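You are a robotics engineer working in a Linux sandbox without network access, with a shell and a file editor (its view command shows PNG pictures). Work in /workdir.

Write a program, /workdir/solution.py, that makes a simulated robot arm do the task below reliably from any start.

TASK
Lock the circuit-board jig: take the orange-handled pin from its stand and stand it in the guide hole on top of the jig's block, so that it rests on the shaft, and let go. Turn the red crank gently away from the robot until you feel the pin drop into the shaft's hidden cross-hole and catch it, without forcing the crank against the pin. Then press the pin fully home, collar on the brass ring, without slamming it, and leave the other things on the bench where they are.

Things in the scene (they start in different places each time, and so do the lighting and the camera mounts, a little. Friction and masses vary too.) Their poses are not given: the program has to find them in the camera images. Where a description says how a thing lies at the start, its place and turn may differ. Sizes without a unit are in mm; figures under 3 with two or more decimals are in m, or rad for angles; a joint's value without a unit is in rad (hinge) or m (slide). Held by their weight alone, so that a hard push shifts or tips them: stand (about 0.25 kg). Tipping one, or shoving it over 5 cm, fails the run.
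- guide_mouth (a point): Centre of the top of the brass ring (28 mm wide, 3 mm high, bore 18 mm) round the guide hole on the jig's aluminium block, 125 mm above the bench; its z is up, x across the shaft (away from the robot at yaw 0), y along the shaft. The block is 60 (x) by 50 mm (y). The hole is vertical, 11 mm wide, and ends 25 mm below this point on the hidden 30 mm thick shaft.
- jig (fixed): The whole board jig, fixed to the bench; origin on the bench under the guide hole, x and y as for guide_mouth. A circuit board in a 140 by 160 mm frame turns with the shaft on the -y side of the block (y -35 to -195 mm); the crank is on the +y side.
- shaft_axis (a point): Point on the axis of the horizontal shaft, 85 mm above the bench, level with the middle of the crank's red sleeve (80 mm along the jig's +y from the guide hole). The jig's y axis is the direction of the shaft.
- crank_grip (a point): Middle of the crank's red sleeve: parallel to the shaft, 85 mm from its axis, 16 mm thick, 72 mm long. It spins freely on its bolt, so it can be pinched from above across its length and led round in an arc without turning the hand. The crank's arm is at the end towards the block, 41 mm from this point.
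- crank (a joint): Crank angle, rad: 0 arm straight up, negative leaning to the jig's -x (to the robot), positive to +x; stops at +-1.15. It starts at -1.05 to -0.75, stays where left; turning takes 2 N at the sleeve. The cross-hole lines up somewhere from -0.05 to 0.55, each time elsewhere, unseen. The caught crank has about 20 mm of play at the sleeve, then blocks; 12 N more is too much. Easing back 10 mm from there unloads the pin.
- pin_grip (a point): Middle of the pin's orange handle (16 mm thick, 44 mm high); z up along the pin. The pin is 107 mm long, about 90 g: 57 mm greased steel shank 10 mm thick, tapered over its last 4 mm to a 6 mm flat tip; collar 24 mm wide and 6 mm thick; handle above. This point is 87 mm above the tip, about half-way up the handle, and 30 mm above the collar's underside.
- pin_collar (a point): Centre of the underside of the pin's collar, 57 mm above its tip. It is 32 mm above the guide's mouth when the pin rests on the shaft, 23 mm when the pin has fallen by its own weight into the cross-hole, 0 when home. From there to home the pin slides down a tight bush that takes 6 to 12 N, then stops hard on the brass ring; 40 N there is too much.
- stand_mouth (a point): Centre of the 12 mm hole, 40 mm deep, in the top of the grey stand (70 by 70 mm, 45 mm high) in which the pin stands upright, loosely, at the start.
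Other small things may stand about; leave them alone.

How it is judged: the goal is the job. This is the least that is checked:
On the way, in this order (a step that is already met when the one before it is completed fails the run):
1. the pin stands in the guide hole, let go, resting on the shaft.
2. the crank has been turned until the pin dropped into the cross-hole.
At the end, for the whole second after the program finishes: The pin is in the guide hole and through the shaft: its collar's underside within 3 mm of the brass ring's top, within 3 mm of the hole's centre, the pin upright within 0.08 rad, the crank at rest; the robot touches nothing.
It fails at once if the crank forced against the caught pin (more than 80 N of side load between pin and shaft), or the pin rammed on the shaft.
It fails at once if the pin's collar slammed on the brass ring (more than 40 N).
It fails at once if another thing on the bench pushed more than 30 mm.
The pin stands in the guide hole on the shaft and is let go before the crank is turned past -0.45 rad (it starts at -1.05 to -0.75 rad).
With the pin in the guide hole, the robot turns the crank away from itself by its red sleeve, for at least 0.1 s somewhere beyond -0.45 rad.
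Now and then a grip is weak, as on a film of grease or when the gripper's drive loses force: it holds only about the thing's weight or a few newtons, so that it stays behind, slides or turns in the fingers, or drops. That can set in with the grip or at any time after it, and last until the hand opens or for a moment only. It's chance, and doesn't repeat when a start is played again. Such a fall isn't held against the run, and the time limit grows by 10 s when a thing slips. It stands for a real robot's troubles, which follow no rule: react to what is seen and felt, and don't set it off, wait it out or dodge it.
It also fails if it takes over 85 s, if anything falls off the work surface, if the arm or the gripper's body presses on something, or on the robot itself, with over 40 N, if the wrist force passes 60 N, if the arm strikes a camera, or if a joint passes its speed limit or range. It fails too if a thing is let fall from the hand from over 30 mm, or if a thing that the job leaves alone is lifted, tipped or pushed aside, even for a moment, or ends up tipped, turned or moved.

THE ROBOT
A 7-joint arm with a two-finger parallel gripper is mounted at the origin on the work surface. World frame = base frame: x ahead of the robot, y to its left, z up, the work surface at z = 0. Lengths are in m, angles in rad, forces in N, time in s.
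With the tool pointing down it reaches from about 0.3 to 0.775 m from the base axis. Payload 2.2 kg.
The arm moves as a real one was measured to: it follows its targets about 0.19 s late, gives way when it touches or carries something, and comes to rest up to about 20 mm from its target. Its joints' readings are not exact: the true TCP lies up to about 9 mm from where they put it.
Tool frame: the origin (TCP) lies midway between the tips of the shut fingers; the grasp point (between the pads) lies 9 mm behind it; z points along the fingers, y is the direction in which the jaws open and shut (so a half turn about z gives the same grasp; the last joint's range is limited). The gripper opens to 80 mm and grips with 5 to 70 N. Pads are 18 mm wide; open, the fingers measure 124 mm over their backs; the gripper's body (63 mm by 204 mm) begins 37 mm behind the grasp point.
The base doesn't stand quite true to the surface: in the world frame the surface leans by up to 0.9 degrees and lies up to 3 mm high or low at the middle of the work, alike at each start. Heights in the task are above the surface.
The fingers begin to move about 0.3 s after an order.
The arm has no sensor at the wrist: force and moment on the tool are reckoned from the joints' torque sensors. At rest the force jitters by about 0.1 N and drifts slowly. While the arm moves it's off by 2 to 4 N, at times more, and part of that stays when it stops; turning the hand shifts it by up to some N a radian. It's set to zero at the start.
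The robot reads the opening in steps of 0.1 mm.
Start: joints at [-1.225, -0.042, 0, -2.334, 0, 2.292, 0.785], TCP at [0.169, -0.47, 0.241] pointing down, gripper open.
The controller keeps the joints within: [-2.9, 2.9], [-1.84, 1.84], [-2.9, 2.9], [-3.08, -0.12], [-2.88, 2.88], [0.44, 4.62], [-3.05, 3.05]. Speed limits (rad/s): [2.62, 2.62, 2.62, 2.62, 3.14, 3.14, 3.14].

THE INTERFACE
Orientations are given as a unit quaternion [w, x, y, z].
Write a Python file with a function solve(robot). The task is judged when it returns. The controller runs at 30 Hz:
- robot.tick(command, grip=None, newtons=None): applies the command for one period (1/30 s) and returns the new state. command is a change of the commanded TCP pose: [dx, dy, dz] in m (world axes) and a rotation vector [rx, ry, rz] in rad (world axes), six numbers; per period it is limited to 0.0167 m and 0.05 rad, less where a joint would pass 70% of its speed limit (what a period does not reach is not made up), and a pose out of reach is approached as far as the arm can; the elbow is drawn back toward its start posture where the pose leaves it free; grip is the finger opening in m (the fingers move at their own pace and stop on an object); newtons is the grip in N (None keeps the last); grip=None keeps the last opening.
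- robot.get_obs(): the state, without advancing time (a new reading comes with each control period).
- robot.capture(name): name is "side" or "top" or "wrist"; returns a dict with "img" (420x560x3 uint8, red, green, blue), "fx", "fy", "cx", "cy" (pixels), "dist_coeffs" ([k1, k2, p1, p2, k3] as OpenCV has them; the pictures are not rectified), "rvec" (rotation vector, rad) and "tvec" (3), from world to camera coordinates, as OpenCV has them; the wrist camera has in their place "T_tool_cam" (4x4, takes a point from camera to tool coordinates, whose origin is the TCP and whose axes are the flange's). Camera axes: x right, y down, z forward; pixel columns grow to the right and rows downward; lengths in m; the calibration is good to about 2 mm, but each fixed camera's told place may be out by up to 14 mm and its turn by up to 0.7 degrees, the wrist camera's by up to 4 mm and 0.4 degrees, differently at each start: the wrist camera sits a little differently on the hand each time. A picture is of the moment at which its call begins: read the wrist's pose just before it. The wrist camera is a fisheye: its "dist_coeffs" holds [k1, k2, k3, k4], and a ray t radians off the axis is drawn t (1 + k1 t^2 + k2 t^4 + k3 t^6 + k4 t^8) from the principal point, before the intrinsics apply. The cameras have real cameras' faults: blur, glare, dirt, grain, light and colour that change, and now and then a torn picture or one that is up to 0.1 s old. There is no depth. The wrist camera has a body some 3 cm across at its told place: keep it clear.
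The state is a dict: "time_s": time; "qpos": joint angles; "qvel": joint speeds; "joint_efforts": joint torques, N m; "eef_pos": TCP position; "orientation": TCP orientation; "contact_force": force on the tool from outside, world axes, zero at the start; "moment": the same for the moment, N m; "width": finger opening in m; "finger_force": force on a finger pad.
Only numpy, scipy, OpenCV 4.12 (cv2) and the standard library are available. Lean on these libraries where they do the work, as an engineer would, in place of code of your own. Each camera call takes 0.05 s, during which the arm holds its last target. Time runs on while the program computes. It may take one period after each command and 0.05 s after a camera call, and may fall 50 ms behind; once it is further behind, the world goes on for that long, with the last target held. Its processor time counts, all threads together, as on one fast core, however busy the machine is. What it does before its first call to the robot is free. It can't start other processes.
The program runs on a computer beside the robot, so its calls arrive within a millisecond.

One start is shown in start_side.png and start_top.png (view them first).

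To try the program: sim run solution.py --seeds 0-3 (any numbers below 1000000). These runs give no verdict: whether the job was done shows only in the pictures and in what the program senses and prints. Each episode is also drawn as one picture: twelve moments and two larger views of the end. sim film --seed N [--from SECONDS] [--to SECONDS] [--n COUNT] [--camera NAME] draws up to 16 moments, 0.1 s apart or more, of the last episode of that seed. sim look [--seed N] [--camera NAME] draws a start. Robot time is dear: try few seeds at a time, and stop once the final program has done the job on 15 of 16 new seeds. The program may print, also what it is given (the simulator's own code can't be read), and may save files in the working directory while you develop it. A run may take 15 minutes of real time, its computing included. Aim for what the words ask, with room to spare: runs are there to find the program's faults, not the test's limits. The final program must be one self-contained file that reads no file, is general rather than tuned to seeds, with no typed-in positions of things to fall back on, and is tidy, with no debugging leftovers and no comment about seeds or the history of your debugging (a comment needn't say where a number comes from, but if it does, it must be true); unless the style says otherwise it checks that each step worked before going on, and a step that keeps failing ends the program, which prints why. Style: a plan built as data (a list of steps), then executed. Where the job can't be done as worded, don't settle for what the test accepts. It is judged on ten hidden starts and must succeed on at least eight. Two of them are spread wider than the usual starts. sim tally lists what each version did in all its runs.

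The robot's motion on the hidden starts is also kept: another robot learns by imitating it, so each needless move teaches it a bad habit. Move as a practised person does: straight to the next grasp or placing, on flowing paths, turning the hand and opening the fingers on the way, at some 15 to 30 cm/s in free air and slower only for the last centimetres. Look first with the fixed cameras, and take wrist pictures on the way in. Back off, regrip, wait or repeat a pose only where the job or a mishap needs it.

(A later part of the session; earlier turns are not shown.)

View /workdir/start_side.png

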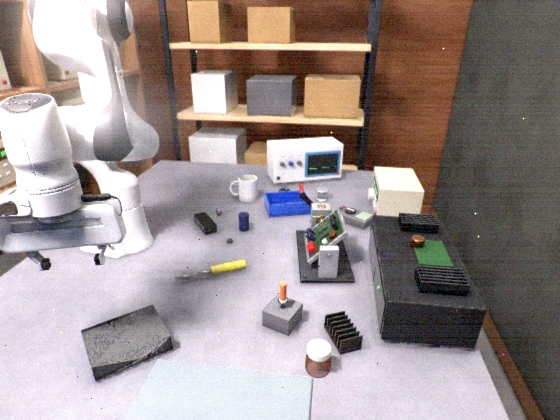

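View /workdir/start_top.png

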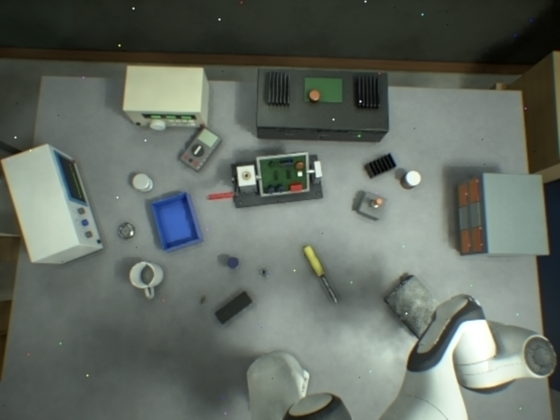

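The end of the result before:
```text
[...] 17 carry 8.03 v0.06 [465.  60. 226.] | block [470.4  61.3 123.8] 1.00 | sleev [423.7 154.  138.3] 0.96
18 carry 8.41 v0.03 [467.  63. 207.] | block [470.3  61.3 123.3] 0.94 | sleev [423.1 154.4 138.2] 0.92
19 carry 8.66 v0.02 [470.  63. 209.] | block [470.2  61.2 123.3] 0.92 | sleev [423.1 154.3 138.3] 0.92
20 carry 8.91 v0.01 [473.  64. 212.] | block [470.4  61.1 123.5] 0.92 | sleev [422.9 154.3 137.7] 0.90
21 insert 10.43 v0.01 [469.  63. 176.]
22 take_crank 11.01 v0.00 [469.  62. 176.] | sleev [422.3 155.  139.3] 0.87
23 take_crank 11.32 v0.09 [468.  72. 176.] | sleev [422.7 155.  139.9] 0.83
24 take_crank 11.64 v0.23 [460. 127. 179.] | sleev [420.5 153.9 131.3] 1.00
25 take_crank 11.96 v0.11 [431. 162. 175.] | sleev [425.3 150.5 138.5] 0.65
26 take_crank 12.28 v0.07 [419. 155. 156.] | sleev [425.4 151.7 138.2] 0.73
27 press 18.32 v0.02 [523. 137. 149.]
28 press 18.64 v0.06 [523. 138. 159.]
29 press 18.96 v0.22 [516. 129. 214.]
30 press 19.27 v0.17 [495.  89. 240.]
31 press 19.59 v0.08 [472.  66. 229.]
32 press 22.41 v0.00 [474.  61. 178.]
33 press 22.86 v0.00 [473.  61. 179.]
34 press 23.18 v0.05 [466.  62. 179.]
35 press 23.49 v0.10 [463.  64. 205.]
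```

View /workdir/pics/film_24_2.png

```bash
cd /workdir; python3 sh.py 2 6 7 11 13 20 21 30 31 35;  python3 lg.py 2 3 take carry ins turn press
```

View /workdir/a.png

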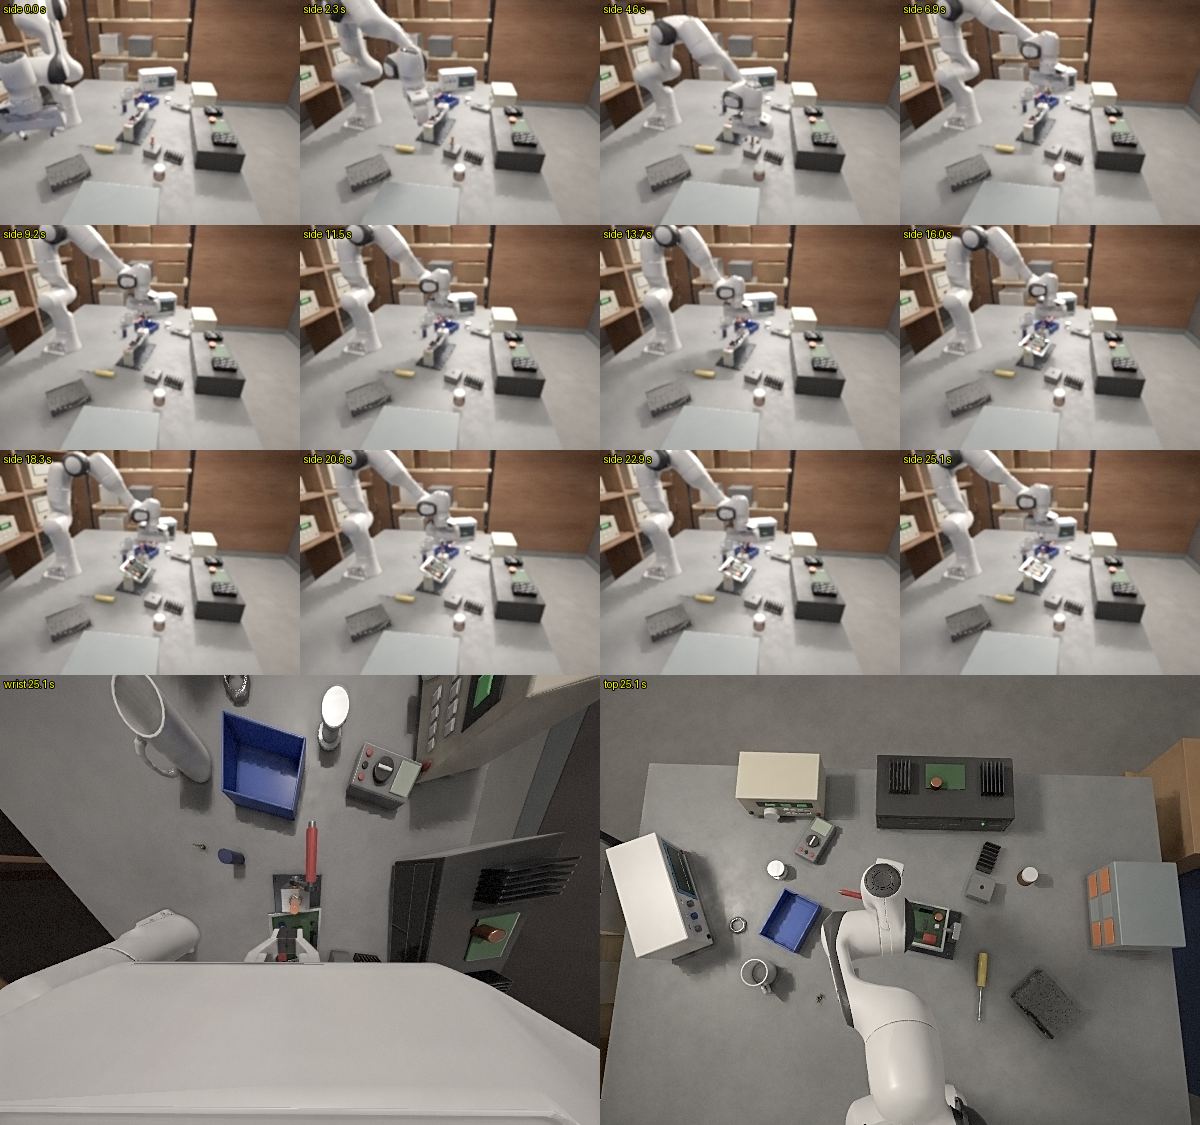

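```text
take_p 0.64 [ 169.3 -469.9  237.3] aim [5.4 3.1 0.1] tr [1. 0. 0.] F [ 0.1 -0.   0. ] [-3.  7.] w80.5 f0
take_p 0.74 [ 170.  -469.6  237.3] aim [21.2 12.2  0.3] tr [3. 2. 0.] F [-1.4 -0.7  0.1] [-3.  7.] w80.5 f0
take_p 0.84 [ 177.8 -466.6  237.2] aim [31.  19.2  0.6] tr [5. 3. 0.] F [-2.5 -2.   0.2] [-3.  7.] w80.5 f0
take_p 0.94 [ 195.2 -458.8  236.5] aim [33.9 23.1  1.4] tr [7. 4. 0.] F [-1.5 -2.1 -0.6] [-5.  9.] w79.3 f0
take_p 1.04 [ 218.6 -447.4  235.6] aim [32.1 23.9  2.3] tr [8. 6. 1.] F [ 0.1 -2.7  1.3] [-6.  9.] w71.3 f0
take_p 1.14 [ 244.5 -433.3  234.9] aim [26.7 21.5  2.9] tr [7. 8. 1.] F [-0.5 -2.8  1. ] [-7.  7.] w61.5 f0
take_p 1.24 [ 268.6 -418.3  235. ] aim [21.1 17.   2.7] tr [5. 8. 2.] F [1.2 2.1 1.4] [-7.  4.] w52.4 f0
take_p 1.34 [ 288.3 -404.7  235.8] aim [18.2 12.9  1.7] tr [3. 8. 3.] F [ 0.8  0.4 -0.5] [-6.  1.] w50.3 f0
take_p 1.44 [ 303.7 -393.6  236.8] aim [18.5 10.7  0.4] tr [1. 7. 3.] F [ 1.7 -0.2 -0.9] [-5. -2.] w50.0 f0
take_p 1.54 [ 316.2 -384.3  237.3] aim [20.9 10.  -0.4] tr [-0.  6.  3.] F [ 0.6 -1.1  0.1] [-4. -5.] w50.0 f0
take_p 1.64 [ 327.3 -375.5  237.5] aim [24.5  9.5 -1. ] tr [-1.  5.  3.] F [-0.5 -1.3 -0.2] [-2. -6.] w50.0 f0
take_p 1.74 [ 337.9 -366.6  237.7] aim [28.2  8.8 -1.7] tr [-0.  3.  3.] F [-1.7  0.5 -1.6] [-0. -7.] w50.0 f0
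take_p 1.84 [ 349.2 -357.8  238.5] aim [31.1  8.1 -3. ] tr [2. 2. 3.] F [-0.5  0.3 -2.5] [ 2. -9.] w50.0 f0
take_p 1.94 [ 362.9 -349.8  239.6] aim [31.6  8.2 -4.7] tr [3. 1. 2.] F [-0.6  2.   0.2] [  5. -11.] w50.0 f0
take_p 2.04 [ 378.4 -342.1  239.7] aim [30.7  8.8 -5.6] tr [5. 0. 1.] F [-0.2 -0.1 -0.6] [  9. -11.] w50.0 f0
take_p 2.14 [ 394.8 -334.7  238.7] aim [29.3  9.8 -5.5] tr [ 6. -0.  0.] F [-1.7  0.9 -0.1] [13. -9.] w50.0 f0
take_p 2.29 [ 419.9 -323.6  235.4] aim [16.9  7.2 -3.9] tr [ 8. -2. -1.] F [-1.3  2.9  0.9] [19. -3.] w50.0 f0
take_p 2.39 [ 433.3 -317.6  232.5] aim [17.3 10.3 -2.8] tr [ 9. -3. -2.] F [-0.4  0.8  0.7] [21.  2.] w50.0 f0
take_p 2.49 [ 445.5 -312.3  229.4] aim [21.3 14.9 -1.8] tr [ 9. -3. -2.] F [-1.7  1.3 -2.4] [19.  5.] w50.0 f0
take_p 2.64 [ 465.2 -301.2  225.4] aim [20.6 14.6 -0.4] tr [ 8. -2. -1.] F [-0.6  0.2 -0.5] [13.  8.] w50.0 f0
take_p 2.74 [ 477.9 -293.3  223.8] aim [30.  19.2 -2.6] tr [ 8. -1.  0.] F [-0.6  0.8  0.6] [6. 6.] w50.0 f0
take_p 2.89 [ 504.1 -276.1  222.6] aim [26.7 14.9 -6.9] tr [9. 0. 1.] F [-3.1  1.5 -1.6] [-1.  2.] w50.0 f0
take_p 2.99 [ 523.  -263.   220.3] aim [ 28.6  13.3 -13.1] tr [10.  1. -1.] F [-1.4  0.8 -1.2] [-2.  1.] w50.0 f0
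take_p 3.09 [ 541.  -251.8  215.9] aim [ 20.    7.3 -18.8] tr [11.  0. -2.] F [-2.2  0.2  0.3] [-2. -1.] w50.0 f0
take_p 3.24 [ 562.6 -238.1  201.7] aim [ -0.9  -6.5 -26.1] tr [10. -2. -4.] F [-0.5  1.4  0.8] [-8.  5.] w50.0 f0
take_p 3.34 [ 567.3 -235.7  188.1] aim [ -5.5  -9.3 -34.9] tr [ 9. -3. -5.] F [0.4 1.5 2.4] [-19.  12.] w50.0 f0
take_p 3.44 [ 567.8 -239.9  169.8] aim [ -6.   -5.4 -34.2] tr [ 8. -5. -6.] F [-1.5  0.8  0.5] [-21.  13.] w50.0 f0
take_p 3.59 [ 567.4 -248.   139. ] aim [ -5.6   2.2 -17.1] tr [ 6. -5. -7.] F [-0.5 -0.3  1.8] [-18.  13.] w50.0 f0
take_p 3.69 [ 567.3 -250.7  122.8] aim [ -5.5   4.6 -11.6] tr [ 4. -4. -7.] F [-1.4  0.3  0.6] [-14.  13.] w50.0 f0
take_p 3.84 [ 566.2 -251.2  105. ] aim [-4.4  4.9 -2.2] tr [ 3. -3. -6.] F [-3.2  2.1  1.6] [-6.  9.] w50.0 f0
take_p 3.94 [ 565.4 -249.7   97.9] aim [-3.6  3.3 -1.8] tr [ 2. -1. -3.] F [-2.3  1.8  1.7] [-4.  6.] w50.0 f0
take_p 4.04 [ 564.9 -248.4   94.2] aim [-3.1  1.8 -3.2] tr [ 1. -0. -2.] F [-1.4  0.6  1.4] [-2.  2.] w50.0 f0
take_p 4.19 [ 563.6 -247.    90.6] aim [-1.9  0.2 -3.7] tr [-1.  0.  0.] F [-2.   0.6  2.4] [-0. -4.] w50.0 f0
take_p 4.29 [ 562.7 -246.4   89. ] aim [-0.9 -0.4 -3.9] tr [-1.  0.  0.] F [-1.2  1.2  2.3] [-1. -7.] w50.0 f0
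take_p 4.39 [ 561.5 -246.7   87.5] aim [ 0.2 -0.2 -2.4] tr [-1.  0. -0.] F [0.1 1.1 2.8] [-1. -9.] w50.0 f0
take_p 4.49 [ 560.5 -247.4   86.5] aim [ 1.2  0.5 -1.4] tr [-1.  0. -0.] F [0.6 2.3 2.7] [ -2. -10.] w50.0 f0
take_p 4.59 [ 560.  -248.1   86.1] aim [ 1.8  1.2 -1. ] tr [-1.  0. -1.] F [0.  2.4 3.4] [ -3. -12.] w48.8 f0
take_p 4.69 [ 559.9 -248.2   85.8] aim [ 1.9  1.3 -0.7] tr [ 0.  1. -1.] F [0.3 2.  3.7] [ -3. -11.] w40.8 f0
take_p 4.79 [ 560.1 -247.5   85.5] aim [ 1.7  0.7 -0.3] tr [ 1.  1. -1.] F [0.8 2.  3.1] [-3. -9.] w31.0 f0
take_p 4.89 [ 560.4 -246.7   85.2] aim [ 1.4 -0.2 -0. ] tr [ 1.  1. -1.] F [0.9 1.7 2.9] [-2. -7.] w21.0 f0
take_p 4.99 [ 560.7 -246.2   85. ] aim [ 1.1 -0.7  0.1] tr [ 1.  1. -1.] F [0.3 1.9 4. ] [-2. -6.] w15.1 f40
take_p 5.09 [ 560.7 -246.2   84.9] aim [ 1.  -0.7  0.2] tr [ 1.  1. -1.] F [0.1 2.  5.7] [-1. -6.] w15.1 f40
carry 5.29 [ 560.9 -246.2   85. ] aim [ 0.8 -0.7 10.7] tr [1. 1. 0.] F [-0.1  1.9  5. ] [-1. -6.] w15.1 f40
carry 5.39 [ 561.2 -246.1   85.5] aim [ 0.6 -0.8 25. ] tr [2. 1. 2.] F [-0.3  1.9  1.2] [ 0. -5.] w15.1 f40
carry 5.49 [ 562.8 -246.6   89.4] aim [-1.  -0.3 43.2] tr [2. 0. 4.] F [-1.9  1.9 -0.1] [ 7. -5.] w15.1 f40
carry 5.64 [ 565.4 -248.4  109.1] aim [-3.7  1.5 50.7] tr [1. 0. 7.] F [-2.2  2.5 -0.8] [13. -5.] w15.1 f40
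carry 5.74 [ 566.2 -249.5  129.7] aim [-4.4  2.6 58.2] tr [1. 1. 9.] F [-1.8  0.5 -1.7] [10. -5.] w15.1 f40
carry 5.89 [ 567.4 -250.9  173. ] aim [-5.6  4.  42.1] tr [ 0.  1. 11.] F [-2.6  1.8 -1. ] [ 4. -4.] w15.1 f40
carry 5.99 [ 567.4 -250.9  202.3] aim [-7.   8.9 27.3] tr [-1.  2. 13.] F [-2.7  1.5 -0.1] [ 6. -7.] w15.1 f40
carry 6.09 [ 565.6 -248.5  224.9] aim [-9.6 23.  16.1] tr [-2.  3. 14.] F [-1.6  2.3 -0.9] [ 6. -7.] w15.1 f40
carry 6.24 [ 563.2 -235.4  246.9] aim [-14.   35.4   2.2] tr [-4.  5. 12.] F [-0.2  0.2 -0.8] [ 5. -2.] w15.1 f40
carry 6.34 [ 561.6 -219.9  253.9] aim [-19.5  46.6  -0.4] tr [-5.  7. 11.] F [-0.5 -1.9 -1.4] [5. 2.] w15.1 f40
carry 6.44 [ 557.6 -197.   256.1] aim [-22.7  50.6  -0.2] tr [-6.  8. 10.] F [-2.6 -0.8 -0.8] [0. 7.] w15.1 f40
carry 6.59 [ 547.9 -154.3  258.1] aim [-20.2  35.   -0.8] tr [-9. 10. 10.] F [-2.8  2.2 -1.7] [-13.  10.] w15.1 f40
carry 6.69 [ 539.9 -129.8  259.8] aim [-19.4  37.4  -2.1] tr [-11.  10.   9.] F [-1.5  0.  -2. ] [-20.  10.] w15.1 f40
carry 6.84 [525.4 -91.7 261.1] aim [-13.3  25.3  -3.6] tr [-12.  10.   9.] F [-1.3  0.7 -0.8] [-27.   8.] w15.1 f40
carry 6.94 [516.4 -68.5 261.6] aim [-14.1  26.4  -5. ] tr [-14.   8.   7.] F [-2.5  2.7 -1.1] [-25.   4.] w15.1 f40
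carry 7.04 [507.1 -49.  260.7] aim [-13.8  31.7  -6.1] tr [-15.   7.   5.] F [-2.6  0.8 -0.1] [-18.   1.] w15.1 f40
carry 7.19 [491.8 -18.  256.5] aim [-6.1 23.2 -4.6] tr [-14.   6.   4.] F [-4.2  2.9  0.1] [-10.  -2.] w15.1 f40
carry 7.29 [483.2  -0.2 253.8] aim [-3.3 23.3 -5.7] tr [-13.   4.   3.] F [-4.3  1.  -0.6] [-6. -5.] w15.1 f40
carry 7.39 [476.6  15.5 250.7] aim [-1.1 21.2 -7.1] tr [-11.   4.   3.] F [-2.4  3.1 -1.7] [ 0. -7.] w15.1 f40
carry 7.54 [469.6  35.4 244.8] aim [ 3.  11.7 -6.8] tr [-8.  3.  2.] F [-3.7  1.3 -1.9] [ 5. -8.] w15.1 f40
carry 7.64 [467.1  43.4 241.3] aim [ 3.5 10.9 -9. ] tr [-6.  3.  2.] F [-3.3  1.2 -1.4] [ 7. -8.] w15.1 f40
carry 7.79 [464.6  51.8 236.2] aim [ 4.9  7.  -9.7] tr [-4.  3.  2.] F [-2.9  1.7 -2.5] [10. -7.] w15.1 f40
carry 7.89 [463.8  56.1 232.3] aim [  5.3   5.3 -11. ] tr [-2.  3.  0.] F [-2.7  0.8 -1.9] [10. -6.] w15.1 f40
carry 7.99 [464.3  59.4 227.9] aim [  4.7   3.1 -11. ] tr [ 0.  3. -1.] F [-2.6  0.2 -0.8] [ 9. -3.] w15.1 f40
carry 8.14 [465.7  63.  219.1] aim [ 3.5 -0.3 -5.8] tr [ 2.  3. -3.] F [-2.8  1.6 -0.2] [5. 2.] w15.1 f40
carry 8.24 [466.3  63.9 213.5] aim [ 3.1 -1.1 -0.4] tr [ 4.  3. -3.] F [-3.3  1.7 -0.9] [1. 6.] w15.1 f40
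carry 8.34 [466.7  63.6 209.1] aim [ 2.7 -0.9  3.9] tr [ 5.  2. -2.] F [-2.8  1.3 -1.5] [-2.  9.] w15.1 f40
carry 8.49 [467.4  62.8 207.1] aim [ 2.1 -0.1  5.5] tr [ 6.  2. -0.] F [-1.7  0.9 -1.4] [-5. 11.] w15.1 f40
carry 8.59 [468.6  62.9 208.2] aim [ 0.8 -0.1  4.4] tr [7. 2. 3.] F [-2.3  0.6 -2.1] [-2. 11.] w15.1 f40
carry 8.74 [471.1  63.3 210.6] aim [-1.6 -0.6  1.9] tr [7. 2. 4.] F [-2.2  0.3 -2.1] [4. 9.] w15.1 f40
carry 8.84 [472.2  63.7 211.7] aim [-2.8 -1.   0.8] tr [5. 2. 5.] F [-1.7  0.  -1.6] [7. 7.] w15.1 f40
insert 8.99 [472.7  63.7 212.2] aim [-3.2 -1.  -0.7] tr [4. 1. 6.] F [-1.4  0.3 -2. ] [8. 4.] w15.1 f40
insert 9.09 [472.7  63.6 212.2] aim [-3.3 -0.9 -3.7] tr [2. 1. 5.] F [-1.5  0.1 -1.9] [9. 3.] w15.1 f40
insert 9.19 [472.7  63.3 212.2] aim [-3.3 -0.6 -6.7] tr [1. 0. 5.] F [-1.6 -0.2 -2. ] [9. 1.] w15.1 f40
insert 9.29 [472.6  63.  211.7] aim [-3.2 -0.3 -9.2] tr [-0.  0.  4.] F [-1.4 -0.3 -2. ] [8. 0.] w15.1 f40
insert 9.39 [471.5  62.7 209.6] aim [ -2.1   0.  -10.1] tr [-1. -0.  2.] F [-1.6  0.1 -1.2] [ 3. -1.] w15.1 f40
insert 9.49 [469.5  62.3 205.9] aim [-0.   0.4 -9.4] tr [-2.  0. -0.] F [-2.4 -0.3 -0.5] [-5. -2.] w15.1 f40
insert 9.59 [467.6  62.1 201.4] aim [ 1.9  0.6 -7.9] tr [-2.  0. -2.] F [-3.3  0.  -0. ] [-13.  -3.] w15.1 f40
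insert 9.69 [467.2  62.1 196.8] aim [ 2.3  0.6 -6.3] tr [-2.  0. -2.] F [-2.   0.7  0.6] [-14.  -3.] w15.1 f40
insert 9.79 [468.4  62.6 193.3] aim [ 1.1  0.1 -5.8] tr [-2.  0. -2.] F [-2.3  1.3  0.6] [-10.  -2.] w15.1 f40
insert 9.89 [468.5  62.7 189.7] aim [ 0.9 -0.  -5.2] tr [-2.  0. -2.] F [-2.4  1.  -1.2] [-11.  -2.] w15.1 f40
insert 9.99 [468.6  62.7 186.3] aim [ 0.9  0.  -4.8] tr [-2.  0. -2.] F [-1.9  0.5 -1.2] [-11.  -2.] w15.1 f40
insert 10.09 [468.6  62.6 183.2] aim [ 0.9  0.1 -4.7] tr [-2.  0. -2.] F [-1.6  0.9 -1.6] [-11.  -2.] w15.1 f40
insert 10.19 [468.6  62.6 180.3] aim [ 0.8  0.1 -4.8] tr [-2.  0. -2.] F [-1.7  0.5 -1.8] [-11.  -2.] w15.1 f40
insert 10.29 [468.6  62.6 177.4] aim [ 0.8  0.1 -4.9] tr [-2.  0. -2.] F [-1.7  0.5 -2.1] [-11.  -2.] w15.1 f40
insert 10.39 [469.3  62.7 176.1] aim [ 0.2 -0.  -6.6] tr [-2.  0. -2.] F [-2.5  0.7  3.2] [-8. -2.] w15.1 f40
insert 10.54 [469.5  62.8 176.1] aim [-0.  -0.1  0. ] tr [-2.  0. -2.] F [-3.3  0.2  3.9] [-7. -3.] w15.1 f40
insert 10.64 [469.5  62.9 176.1] aim [-0.  -0.2  0. ] tr [-2.  0. -2.] F [-3.3  0.1  3.3] [-7. -3.] w15.1 f40
insert 10.74 [469.5  62.9 176.1] aim [-0.  -0.2  0. ] tr [-2.  0. -2.] F [-3.4  0.4  3.3] [-7. -3.] w15.1 f40
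insert 10.84 [469.4  62.8 176. ] aim [ 0.1 -0.1  0.1] tr [-2.  0. -2.] F [-2.6 -0.3 -1.3] [-7. -3.] w18.6 f0
insert 10.94 [469.1  62.6 175.7] aim [0.3 0.1 0.4] tr [-2.  0. -2.] F [-2.4 -0.4 -1.5] [-7. -3.] w27.5 f0
take_c 11.09 [469.1  62.5 175.7] aim [1.3 5.2 0.9] tr [-1.  0. -2.] F [-2.1 -0.8 -1.3] [-8. -3.] w42.0 f0
take_c 11.19 [468.9  63.9 175.7] aim [ 2.9 15.1  2.1] tr [-1.  2. -1.] F [-2.3 -1.2 -1.1] [-8. -3.] w44.6 f0
take_c 11.29 [468.2  68.9 175.7] aim [ 3.2 28.6  4. ] tr [-0.  3. -1.] F [-1.9 -0.8  0.2] [-7. -3.] w44.9 f0
take_c 11.44 [466.9  89.3 177.4] aim [-2.5 28.8  4.5] tr [ 1.  6. -0.] F [-3.9 -0.6 -0.4] [-3. -3.] w44.9 f0
take_c 11.54 [465.  107.4 179. ] aim [-15.1  26.1   4.7] tr [1. 8. 1.] F [-2.7 -0.5 -0.6] [ 1. -2.] w44.9 f0
take_c 11.64 [460.4 126.7 179.3] aim [-27.1  18.9   3.5] tr [1. 9. 2.] F [-1.9  1.2 -1.2] [ 2. -1.] w44.9 f0
take_c 11.79 [447.6 152.5 178.7] aim [-23.4  -0.3  -1.8] tr [-1.  7.  3.] F [0.3 1.9 1.7] [-1. -4.] w44.9 f0
take_c 11.89 [437.2 160.7 177.4] aim [-14.7  -7.3 -10.9] tr [-3.  6.  3.] F [-1.3  2.1  0.8] [-6. -8.] w44.9 f0
take_c 12.04 [426.3 161.9 170.7] aim [ -3.7  -8.5 -15. ] tr [-4.  4.  3.] F [-0.2  1.1  1. ] [-3. -9.] w44.9 f0
take_c 12.14 [421.7 159.4 164.2] aim [  0.9  -6.  -16.9] tr [-4.  1.  2.] F [-1.7  1.8 -0.7] [-0. -8.] w44.9 f0
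take_c 12.24 [419.3 156.4 158.1] aim [  3.3  -3.  -17.3] tr [-4.  0.  0.] F [-1.7  1.7 -0.4] [ 4. -5.] w44.9 f0
take_c 12.39 [418.1 152.4 147.4] aim [  4.7   0.9 -11.5] tr [-2. -0. -2.] F [-1.5  0.6  0.3] [ 6. -1.] w44.9 f0
take_c 12.49 [418.3 151.2 141.1] aim [ 4.6  2.1 -9. ] tr [-1.  0. -4.] F [-1.6  0.3 -0.4] [4. 1.] w44.9 f0
take_c 12.59 [418.6 150.9 135.2] aim [ 4.4  2.5 -5. ] tr [ 1.  1. -5.] F [-2.   0.  -0.9] [2. 3.] w44.9 f0
take_c 12.69 [418.5 151.1 129.8] aim [4.5 2.3 0.4] tr [ 2.  2. -5.] F [-2.4 -0.6  0.6] [-0.  5.] w44.9 f0
take_c 12.79 [418.4 151.7 126.3] aim [4.6 1.7 3.9] tr [ 4.  3. -4.] F [-2.9  0.1 -0.1] [-3.  4.] w44.9 f0
take_c 12.89 [419.6 152.8 125.5] aim [3.4 0.6 4.7] tr [ 5.  3. -2.] F [-3.2  0.3  0.2] [-3.  4.] w43.9 f0
take_c 12.99 [421.7 154.  126.6] aim [ 1.3 -0.6  3.6] tr [ 6.  3. -1.] F [-2.9  0.3  0.4] [0. 4.] w35.7 f0
take_c 13.09 [423.8 154.8 128.1] aim [-0.8 -1.5  2.1] tr [ 6.  3. -0.] F [-2.6  0.2 -0.3] [5. 4.] w25.9 f0
take_c 13.19 [425.3 155.2 129.1] aim [-2.3 -1.8  1.1] tr [ 6.  3. -0.] F [ 0.4 -2.4 -2.1] [8. 5.] w16.0 f3
take_c 13.29 [425.6 155.1 129.2] aim [-2.6 -1.8  1.1] tr [ 6.  3. -0.] F [-4.9 -0.7  1.7] [8. 4.] w15.4 f20
turn 13.39 [425.6 155.1 129.1] aim [ 1.3 -0.3  1.5] tr [ 6.  3. -0.] F [-5.2 -0.7  2.3] [8. 4.] w15.4 f20
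turn 13.49 [425.7 155.1 129.2] aim [ 5.2 -1.1  5.8] tr [ 6.  3. -0.] F [-7.3 -1.3  1.6] [9. 4.] w15.4 f20
turn 13.59 [425.9 155.1 129.3] aim [ 9.3 -2.   9.7] tr [ 6.  3. -0.] F [-9.3 -1.4  1.1] [9. 3.] w15.4 f20
turn 13.69 [427.1 154.9 130.5] aim [12.8 -2.7 12.3] tr [ 6.  3. -0.] F [-9.6 -1.   2.4] [6. 2.] w15.4 f20
turn 13.79 [429.7 154.3 133.1] aim [15.  -3.1 13.1] tr [ 6.  3. -0.] F [-10.1  -1.5   2.6] [ 2. -0.] w15.4 f20
turn 13.89 [434.1 153.3 137. ] aim [15.6 -3.2 12.3] tr [ 6.  3. -0.] F [-9.1 -1.5  3.2] [ 2. -1.] w15.4 f20
turn 13.99 [440.2 152.  141.6] aim [14.8 -3.  10.4] tr [ 6.  3. -0.] F [-5.4  0.5 -3.3] [ 6. -0.] w15.4 f20
turn 14.09 [447.1 150.6 145.7] aim [13.3 -2.8  8.6] tr [ 6.  3. -0.] F [-4.   0.5 -3. ] [13.  2.] w15.4 f20
turn 14.19 [453.1 149.3 148.6] aim [12.9 -2.7  7.6] tr [ 6.  3. -0.] F [-3.8  0.3 -2. ] [16.  2.] w15.4 f20
turn 14.29 [458.7 148.2 150.7] aim [12.5 -2.6  6.8] tr [ 6.  3. -0.] F [-4.7  0.9 -2.8] [16.  2.] w15.4 f20
turn 14.39 [464.1 147.  152.5] aim [11.6 -2.4  5.9] tr [ 6.  3. -0.] F [-4.2  0.8 -1.2] [16.  2.] w15.4 f20
turn 14.49 [469.1 145.9 153.7] aim [10.3 -2.1  5.2] tr [ 6.  3. -0.] F [-3.7  0.3 -1.6] [17.  2.] w15.4 f20
turn 14.59 [473.7 145.  154.5] aim [ 8.9 -1.8  4.8] tr [ 6.  3. -0.] F [-4.2  1.5 -0.9] [17.  2.] w15.4 f20
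turn 14.69 [477.6 144.1 155. ] aim [ 7.7 -1.5  4.4] tr [ 6.  3. -0.] F [-3.7  0.5 -1.6] [17.  2.] w15.4 f20
turn 14.79 [481.  143.4 155.3] aim [ 6.8 -1.3  4.2] tr [ 6.  3. -0.] F [-4.6  0.4 -2.2] [17.  2.] w15.4 f20
turn 14.89 [483.8 142.8 155.4] aim [ 6.4 -1.2  4.1] tr [ 6.  3. -0.] F [-4.4  0.3 -1.6] [17.  2.] w15.4 f20
turn 14.99 [486.4 142.2 155.5] aim [ 6.3 -1.1  4. ] tr [ 6.  3. -0.] F [-4.8  0.7 -1.5] [17.  2.] w15.4 f20
turn 15.09 [488.8 141.7 155.4] aim [ 6.3 -1.1  4. ] tr [ 6.  3. -0.] F [-5.9  1.5 -1.5] [17.  1.] w15.4 f20
turn 15.19 [491.2 141.2 155.3] aim [ 6.4 -1.1  3.9] tr [ 6.  3. -0.] F [-6.4  0.7 -1.2] [17.  1.] w15.4 f20
turn 15.29 [493.5 140.7 155.1] aim [ 6.4 -1.1  3.8] tr [ 6.  3. -0.] F [-5.6  0.8 -1.5] [17.  1.] w15.4 f20
turn 15.39 [496.  140.1 154.8] aim [ 6.4 -1.1  3.7] tr [ 6.  3. -0.] F [-4.7  1.  -0.8] [17.  1.] w15.4 f20
turn 15.49 [498.4 139.6 154.5] aim [ 6.4 -1.1  3.6] tr [ 6.  3. -0.] F [-5.   1.5  0.6] [17.  1.] w15.4 f20
turn 15.59 [500.8 139.1 154.1] aim [ 6.5 -1.1  3.5] tr [ 6.  3. -0.] F [-5.8  1.5  0.4] [17.  0.] w15.4 f20
turn 15.69 [503.  138.6 153.7] aim [ 6.6 -1.1  3.4] tr [ 6.  3. -0.] F [-5.5  1.  -0. ] [17.  0.] w15.4 f20
turn 15.79 [505.3 138.1 153.1] aim [ 6.6 -1.1  3.2] tr [ 6.  3. -0.] F [-6.3  1.1 -0.4] [17. -0.] w15.4 f20
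turn 15.89 [507.6 137.6 152.5] aim [ 6.7 -1.1  3.1] tr [ 6.  3. -0.] F [-6.   1.9 -0.1] [17. -0.] w15.4 f20
turn 15.99 [509.9 137.1 151.9] aim [ 6.7 -1.1  3. ] tr [ 6.  3. -0.] F [-6.3  1.5  1. ] [17. -1.] w15.4 f20
turn 16.09 [512.2 136.6 151.1] aim [ 6.8 -1.   2.9] tr [ 6.  3. -0.] F [-6.5  1.6  1. ] [17. -1.] w15.4 f20
turn 16.19 [514.4 136.1 150.3] aim [ 6.8 -1.   2.8] tr [ 6.  3. -0.] F [-5.4  1.5  1. ] [17. -1.] w15.4 f20
turn 16.29 [516.5 135.7 149.5] aim [ 6.9 -1.   2.6] tr [ 6.  3. -0.] F [-5.3  0.2  0.4] [17. -2.] w15.4 f20
turn 16.39 [518.5 135.2 148.7] aim [ 7.2 -1.1  2.4] tr [ 6.  3. -0.] F [-6.1  0.1  0.2] [16. -2.] w15.4 f20
turn 16.49 [520.1 134.9 147.9] aim [ 7.7 -1.2  2. ] tr [ 6.  3. -0.] F [-6.   0.4  0.9] [15. -3.] w15.4 f20
turn 16.59 [521.5 134.6 147.3] aim [ 8.6 -1.3  1.4] tr [ 6.  3. -0.] F [-7.1  0.7  1.5] [14. -3.] w15.4 f20
turn 16.69 [522.6 134.3 146.7] aim [ 9.5 -1.5  0.8] tr [ 6.  3. -0.] F [-7.7  0.   1.6] [12. -4.] w15.4 f20
turn 16.79 [523.7 134.  146.2] aim [10.5 -1.7  0. ] tr [ 6.  3. -0.] F [-8.6 -0.4  1.8] [11. -4.] w15.4 f20
turn 16.89 [524.7 133.8 145.6] aim [11.5 -1.8 -0.8] tr [ 6.  3. -0.] F [-9.8 -0.8  2.6] [10. -5.] w15.4 f20
turn 16.99 [525.7 133.6 145. ] aim [2.2 0.1 4.9] tr [ 7.  3. -1.] F [-10.3  -0.9   3.1] [ 9. -6.] w15.4 f20
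turn 17.09 [526.2 133.5 144.7] aim [-0.5  0.7  6.3] tr [ 9.  3. -1.] F [-8.7 -1.6  1.7] [ 7. -6.] w15.4 f20
turn 17.19 [526.2 133.5 144.7] aim [-2.7  1.2  7.4] tr [10.  3. -2.] F [-8.6 -1.2  2.2] [ 7. -6.] w15.4 f20
turn 17.29 [526.2 133.5 144.7] aim [-4.9  1.6  8.4] tr [10.  3. -2.] F [-8.7 -1.2  1.8] [ 7. -6.] w15.4 f20
turn 17.39 [526.2 133.5 144.7] aim [-7.2  2.1  9.3] tr [ 8.  3. -1.] F [-8.5 -1.2  1.8] [ 7. -6.] w15.4 f20
turn 17.49 [526.2 133.5 144.7] aim [-7.2  2.1  9.3] tr [ 6.  3. -0.] F [-7.6 -1.2  0.3] [ 7. -6.] w15.4 f20
turn 17.59 [526.  133.5 144.8] aim [-7.   2.1  9.2] tr [4. 4. 1.] F [-7.1 -1.5 -0.1] [ 7. -6.] w15.4 f20
turn 17.69 [525.5 133.6 145.1] aim [-6.5  2.   8.9] tr [3. 4. 2.] F [-6.5 -1.6 -0.2] [ 7. -6.] w15.4 f20
turn 17.79 [524.7 133.8 145.6] aim [-5.7  1.8  8.4] tr [1. 4. 3.] F [-6.3 -1.5 -0.8] [ 7. -6.] w15.4 f20
turn 17.89 [523.8 134.  146.1] aim [-4.8  1.6  8. ] tr [1. 4. 3.] F [-5.6 -1.2 -1.8] [ 7. -6.] w15.4 f20
turn 17.99 [523.1 134.1 146.4] aim [-4.1  1.4  7.6] tr [1. 4. 3.] F [-5.2 -1.4 -1.7] [ 7. -6.] w15.4 f20
turn 18.09 [522.9 134.2 146.5] aim [-3.9  1.4  7.5] tr [1. 4. 3.] F [-4.7 -1.6 -1.6] [ 7. -6.] w15.4 f20
turn 18.19 [523.  134.9 147.2] aim [-4.   0.7  6.8] tr [1. 4. 3.] F [-1.8  1.3  0.1] [ 8. -6.] w21.6 f0
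turn 18.29 [523.1 136.6 148.8] aim [-4.1 -1.   5.2] tr [1. 4. 3.] F [-1.8  1.8  0.6] [11. -5.] w31.1 f0
press 18.44 [523.5 137.9 150.8] aim [-4.6 -2.5 11.4] tr [-1.  4.  5.] F [-2.8  2.2  0.8] [15. -4.] w39.5 f0
press 18.54 [523.9 138.  153.1] aim [-5.5 -3.4 22.8] tr [-2.  3.  6.] F [-2.5  2.2 -0.6] [17. -3.] w39.9 f0
press 18.64 [522.6 137.6 159.3] aim [-6.5 -6.4 37.1] tr [-3.  3.  8.] F [-2.7  2.  -1.5] [13. -5.] w40.0 f0
press 18.79 [520.4 136.3 181.7] aim [ -9.8 -13.6  34.2] tr [-4.  2. 11.] F [-1.2  2.8 -0.2] [ 5. -8.] w40.0 f0
press 18.89 [517.8 133.1 200.5] aim [-15.2 -22.4  25.5] tr [-5.  1. 12.] F [-1.7  3.7 -1.2] [ 3. -9.] w40.0 f0
press 19.04 [512.4 119.4 228.3] aim [-18.9 -22.5   0.2] tr [-6. -1. 13.] F [-2.5  1.8  0.6] [ 2. -7.] w37.9 f0
press 19.14 [506.8 106.3 238.7] aim [-20.6 -20.5 -10.8] tr [-8. -2. 12.] F [-2.2  2.5 -0. ] [ 5. -4.] w29.2 f0
press 19.24 [498.4  93.4 240.6] aim [-17.9 -16.2 -14. ] tr [-9. -3. 10.] F [-1.6  2.5  0.6] [ 3. -2.] w19.3 f0
press 19.39 [483.6  76.5 235.7] aim [ -7.4  -5.9 -11.1] tr [-10.  -3.   8.] F [-1.3  0.6 -0.6] [-14.  -3.] w4.3 f0
press 19.49 [476.4  70.2 232.4] aim [ -3.3  -4.2 -10.6] tr [-10.  -2.   6.] F [-0.8  1.8 -1.4] [-23.  -3.] w0.6 f0
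press 19.59 [471.5  66.5 228.8] aim [ -0.3  -3.5 -10.4] tr [-10.  -2.   4.] F [-3.7  1.8  0. ] [-24.  -2.] w0.4 f0
press 19.74 [466.9  63.1 221.9] aim [ 3.5 -1.2 -7. ] tr [-8. -1.  2.] F [-2.5  1.  -0.5] [-18.  -1.] w0.4 f0
press 19.84 [465.8  62.2 218.2] aim [ 4.6 -0.4 -5.6] tr [-6. -1.  1.] F [-2.4  1.2 -0.1] [-11.   0.] w0.4 f0
press 19.94 [465.3  62.  215.5] aim [ 5.1 -0.1 -5.4] tr [-4. -1.  0.] F [-1.6  2.3 -1. ] [-3.  2.] w0.4 f0
press 20.04 [465.3  61.9 213.7] aim [ 5.1 -0.1 -6.2] tr [-2. -1. -0.] F [-2.3  1.9 -1.7] [3. 2.] w0.4 f0
press 20.14 [466.   61.8 212.1] aim [ 4.4 -0.  -7. ] tr [-0. -1. -1.] F [-2.7  1.5 -1.3] [6. 3.] w0.4 f0
press 20.24 [467.   61.6 209.6] aim [ 3.4  0.2 -7. ] tr [ 1. -1. -3.] F [-2.9  1.7 -1.8] [8. 3.] w0.4 f0
press 20.34 [467.8  61.2 205.9] aim [ 2.6  0.6 -5.8] tr [ 2. -0. -4.] F [-2.9  1.2 -1.6] [7. 2.] w0.4 f0
press 20.44 [468.4  60.9 201.7] aim [ 2.   0.9 -4.1] tr [ 3. -0. -4.] F [-3.2  1.2  1.1] [5. 2.] w0.4 f2
press 20.54 [470.3  61.  200.9] aim [ 0.1  0.8 -5.8] tr [ 4.  0. -4.] F [-2.6  0.8  3.2] [10.  2.] w0.4 f3
press 20.64 [470.7  61.1 200.9] aim [-0.4  0.8 -8.3] tr [ 4.  1. -4.] F [-3.1  0.9  4.1] [11.  2.] w0.4 f3
press 20.74 [471.3  61.2 200.8] aim [ -1.    0.6 -10.7] tr [ 4.  1. -4.] F [-3.6  0.8  5.7] [14.  3.] w0.4 f4
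press 20.84 [472.2  61.4 200.6] aim [ -1.8   0.4 -13. ] tr [ 3.  1. -4.] F [-3.5  0.5  6.9] [17.  3.] w0.4 f4
press 20.94 [472.9  61.7 200.5] aim [ -2.5   0.1 -15.4] tr [ 2.  1. -4.] F [-3.8  0.9  8.2] [20.  4.] w0.4 f5
press 21.04 [473.4  62.  200.1] aim [ -3.   -0.2 -17.5] tr [ 1.  1. -4.] F [-3.6  1.6  8.4] [22.  4.] w0.4 f5
press 21.14 [473.7  62.2 199. ] aim [ -3.3  -0.3 -18.9] tr [-0.  1. -4.] F [-3.5  1.6  8.6] [22.  4.] w0.4 f5
press 21.24 [473.9  62.2 197.2] aim [ -3.5  -0.4 -19.6] tr [-1.  1. -4.] F [-4.1  1.3  8.9] [22.  4.] w0.4 f5
press 21.34 [473.9  62.1 194.7] aim [ -3.5  -0.3 -19.6] tr [-3.  1. -4.] F [-3.5  1.5  8.7] [21.  4.] w0.4 f5
press 21.44 [473.5  62.1 191.8] aim [ -3.1  -0.3 -19.2] tr [-4.  1. -4.] F [-2.4  1.5  8.1] [21.  4.] w0.4 f5
press 21.54 [473.7  62.  189.6] aim [ -3.3  -0.2 -19.5] tr [-5.  1. -4.] F [-1.9  1.5 10.6] [25.  4.] w0.4 f6
press 21.64 [474.   61.8 188.4] aim [ -3.6   0.  -20.8] tr [-7.  1. -4.] F [-1.2  0.7 10.9] [28.  4.] w0.4 f6
press 21.74 [474.1  61.6 187.1] aim [ -3.7   0.2 -22. ] tr [-8.  1. -4.] F [-0.7  1.1 10.9] [32.  5.] w0.4 f6
press 21.84 [473.6  61.5 185.1] aim [ -3.2   0.3 -22.5] tr [-10.   1.  -4.] F [-0.1  0.2 10.1] [34.  5.] w0.4 f5
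press 21.94 [472.6  61.3 182.1] aim [ -2.2   0.5 -22. ] tr [-11.   1.  -4.] F [ 1.1 -1.9 10.1] [34.  5.] w0.4 f5
press 22.04 [472.5  60.6 179.3] aim [ -2.1   1.2 -21.7] tr [-12.   1.  -4.] F [ 1.7 -1.6  9. ] [37.  5.] w0.4 f5
press 22.14 [473.   60.5 178.4] aim [ -2.6   1.3 -23.3] tr [-13.   2.  -4.] F [ 0.  -1.5 14.7] [40.  6.] w0.4 f8
press 22.24 [473.1  60.6 178.4] aim [ -2.7   1.2 -25.8] tr [-14.   2.  -4.] F [-0.  -1.9 16.7] [41.  6.] w0.4 f9
press 22.34 [473.4  60.9 178.3] aim [ -3.    0.9 -28.2] tr [-15.   3.  -4.] F [-0.6 -2.4 19. ] [44.  6.] w0.4 f10
press 22.49 [473.8  61.2 178.3] aim [-0.2 -0.1  0. ] tr [-17.   3. -18.] F [-1.9 -3.8 22.3] [48.  7.] w0.4 f11
press 22.59 [473.9  61.2 178.9] aim [-0.3 -0.1 -0.6] tr [-16.   3.  -4.] F [ 0.  -2.9  6.3] [50.  7.] w0.4 f4
press 22.69 [472.7  61.2 178.9] aim [ 0.9 -0.1 -0.6] tr [-16.   3.  -4.] F [ 0.9 -2.6  3.9] [45.  6.] w0.4 f2
press 22.79 [472.6  61.1 178.9] aim [ 1.  -0.1 -0.6] tr [-16.   3.  -4.] F [ 0.8 -2.6  4.6] [45.  6.] w0.4 f3
press 22.94 [472.5  61.1 178.9] aim [ 0.9 -0.   2.2] tr [-15.   3.  -4.] F [ 1.1 -2.6  4.5] [45.  6.] w0.4 f2
press 23.04 [471.9  61.1 178.8] aim [ 1.   0.2 11.9] tr [-15.   3.  -4.] F [ 1.3 -1.9  3.6] [42.  6.] w0.4 f2
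press 23.14 [468.   61.4 178.9] aim [ 4.1  0.  23.9] tr [-14.   3.  -2.] F [-2.  -1.2  0.6] [26.  4.] w0.4 f0
press 23.29 [462.2  63.2 185.7] aim [ 9.4 -1.6 26.5] tr [-12.   3.   0.] F [-3.3  1.2  0.4] [-1.  1.] w0.4 f0
press 23.39 [462.   63.8 195. ] aim [ 9.2 -2.2 24.6] tr [-11.   2.   2.] F [-3.7  1.4 -0.5] [-5.  1.] w0.4 f0
press 23.49 [462.8  63.9 205.4] aim [ 8.1 -2.2 19.9] tr [-10.   2.   3.] F [-3.4 -0.6  0.5] [-6.  2.] w0.4 f0
press 23.64 [464.1  64.  219.1] aim [ 6.5 -2.2 10.6] tr [-8.  1.  5.] F [-3.1  1.7 -0.2] [-1.  3.] w0.4 f0
press 23.74 [464.6  63.7 225. ] aim [ 5.8 -1.9  8.2] tr [-6.  1.  6.] F [-3.4  1.  -0. ] [1. 3.] w0.4 f0
```

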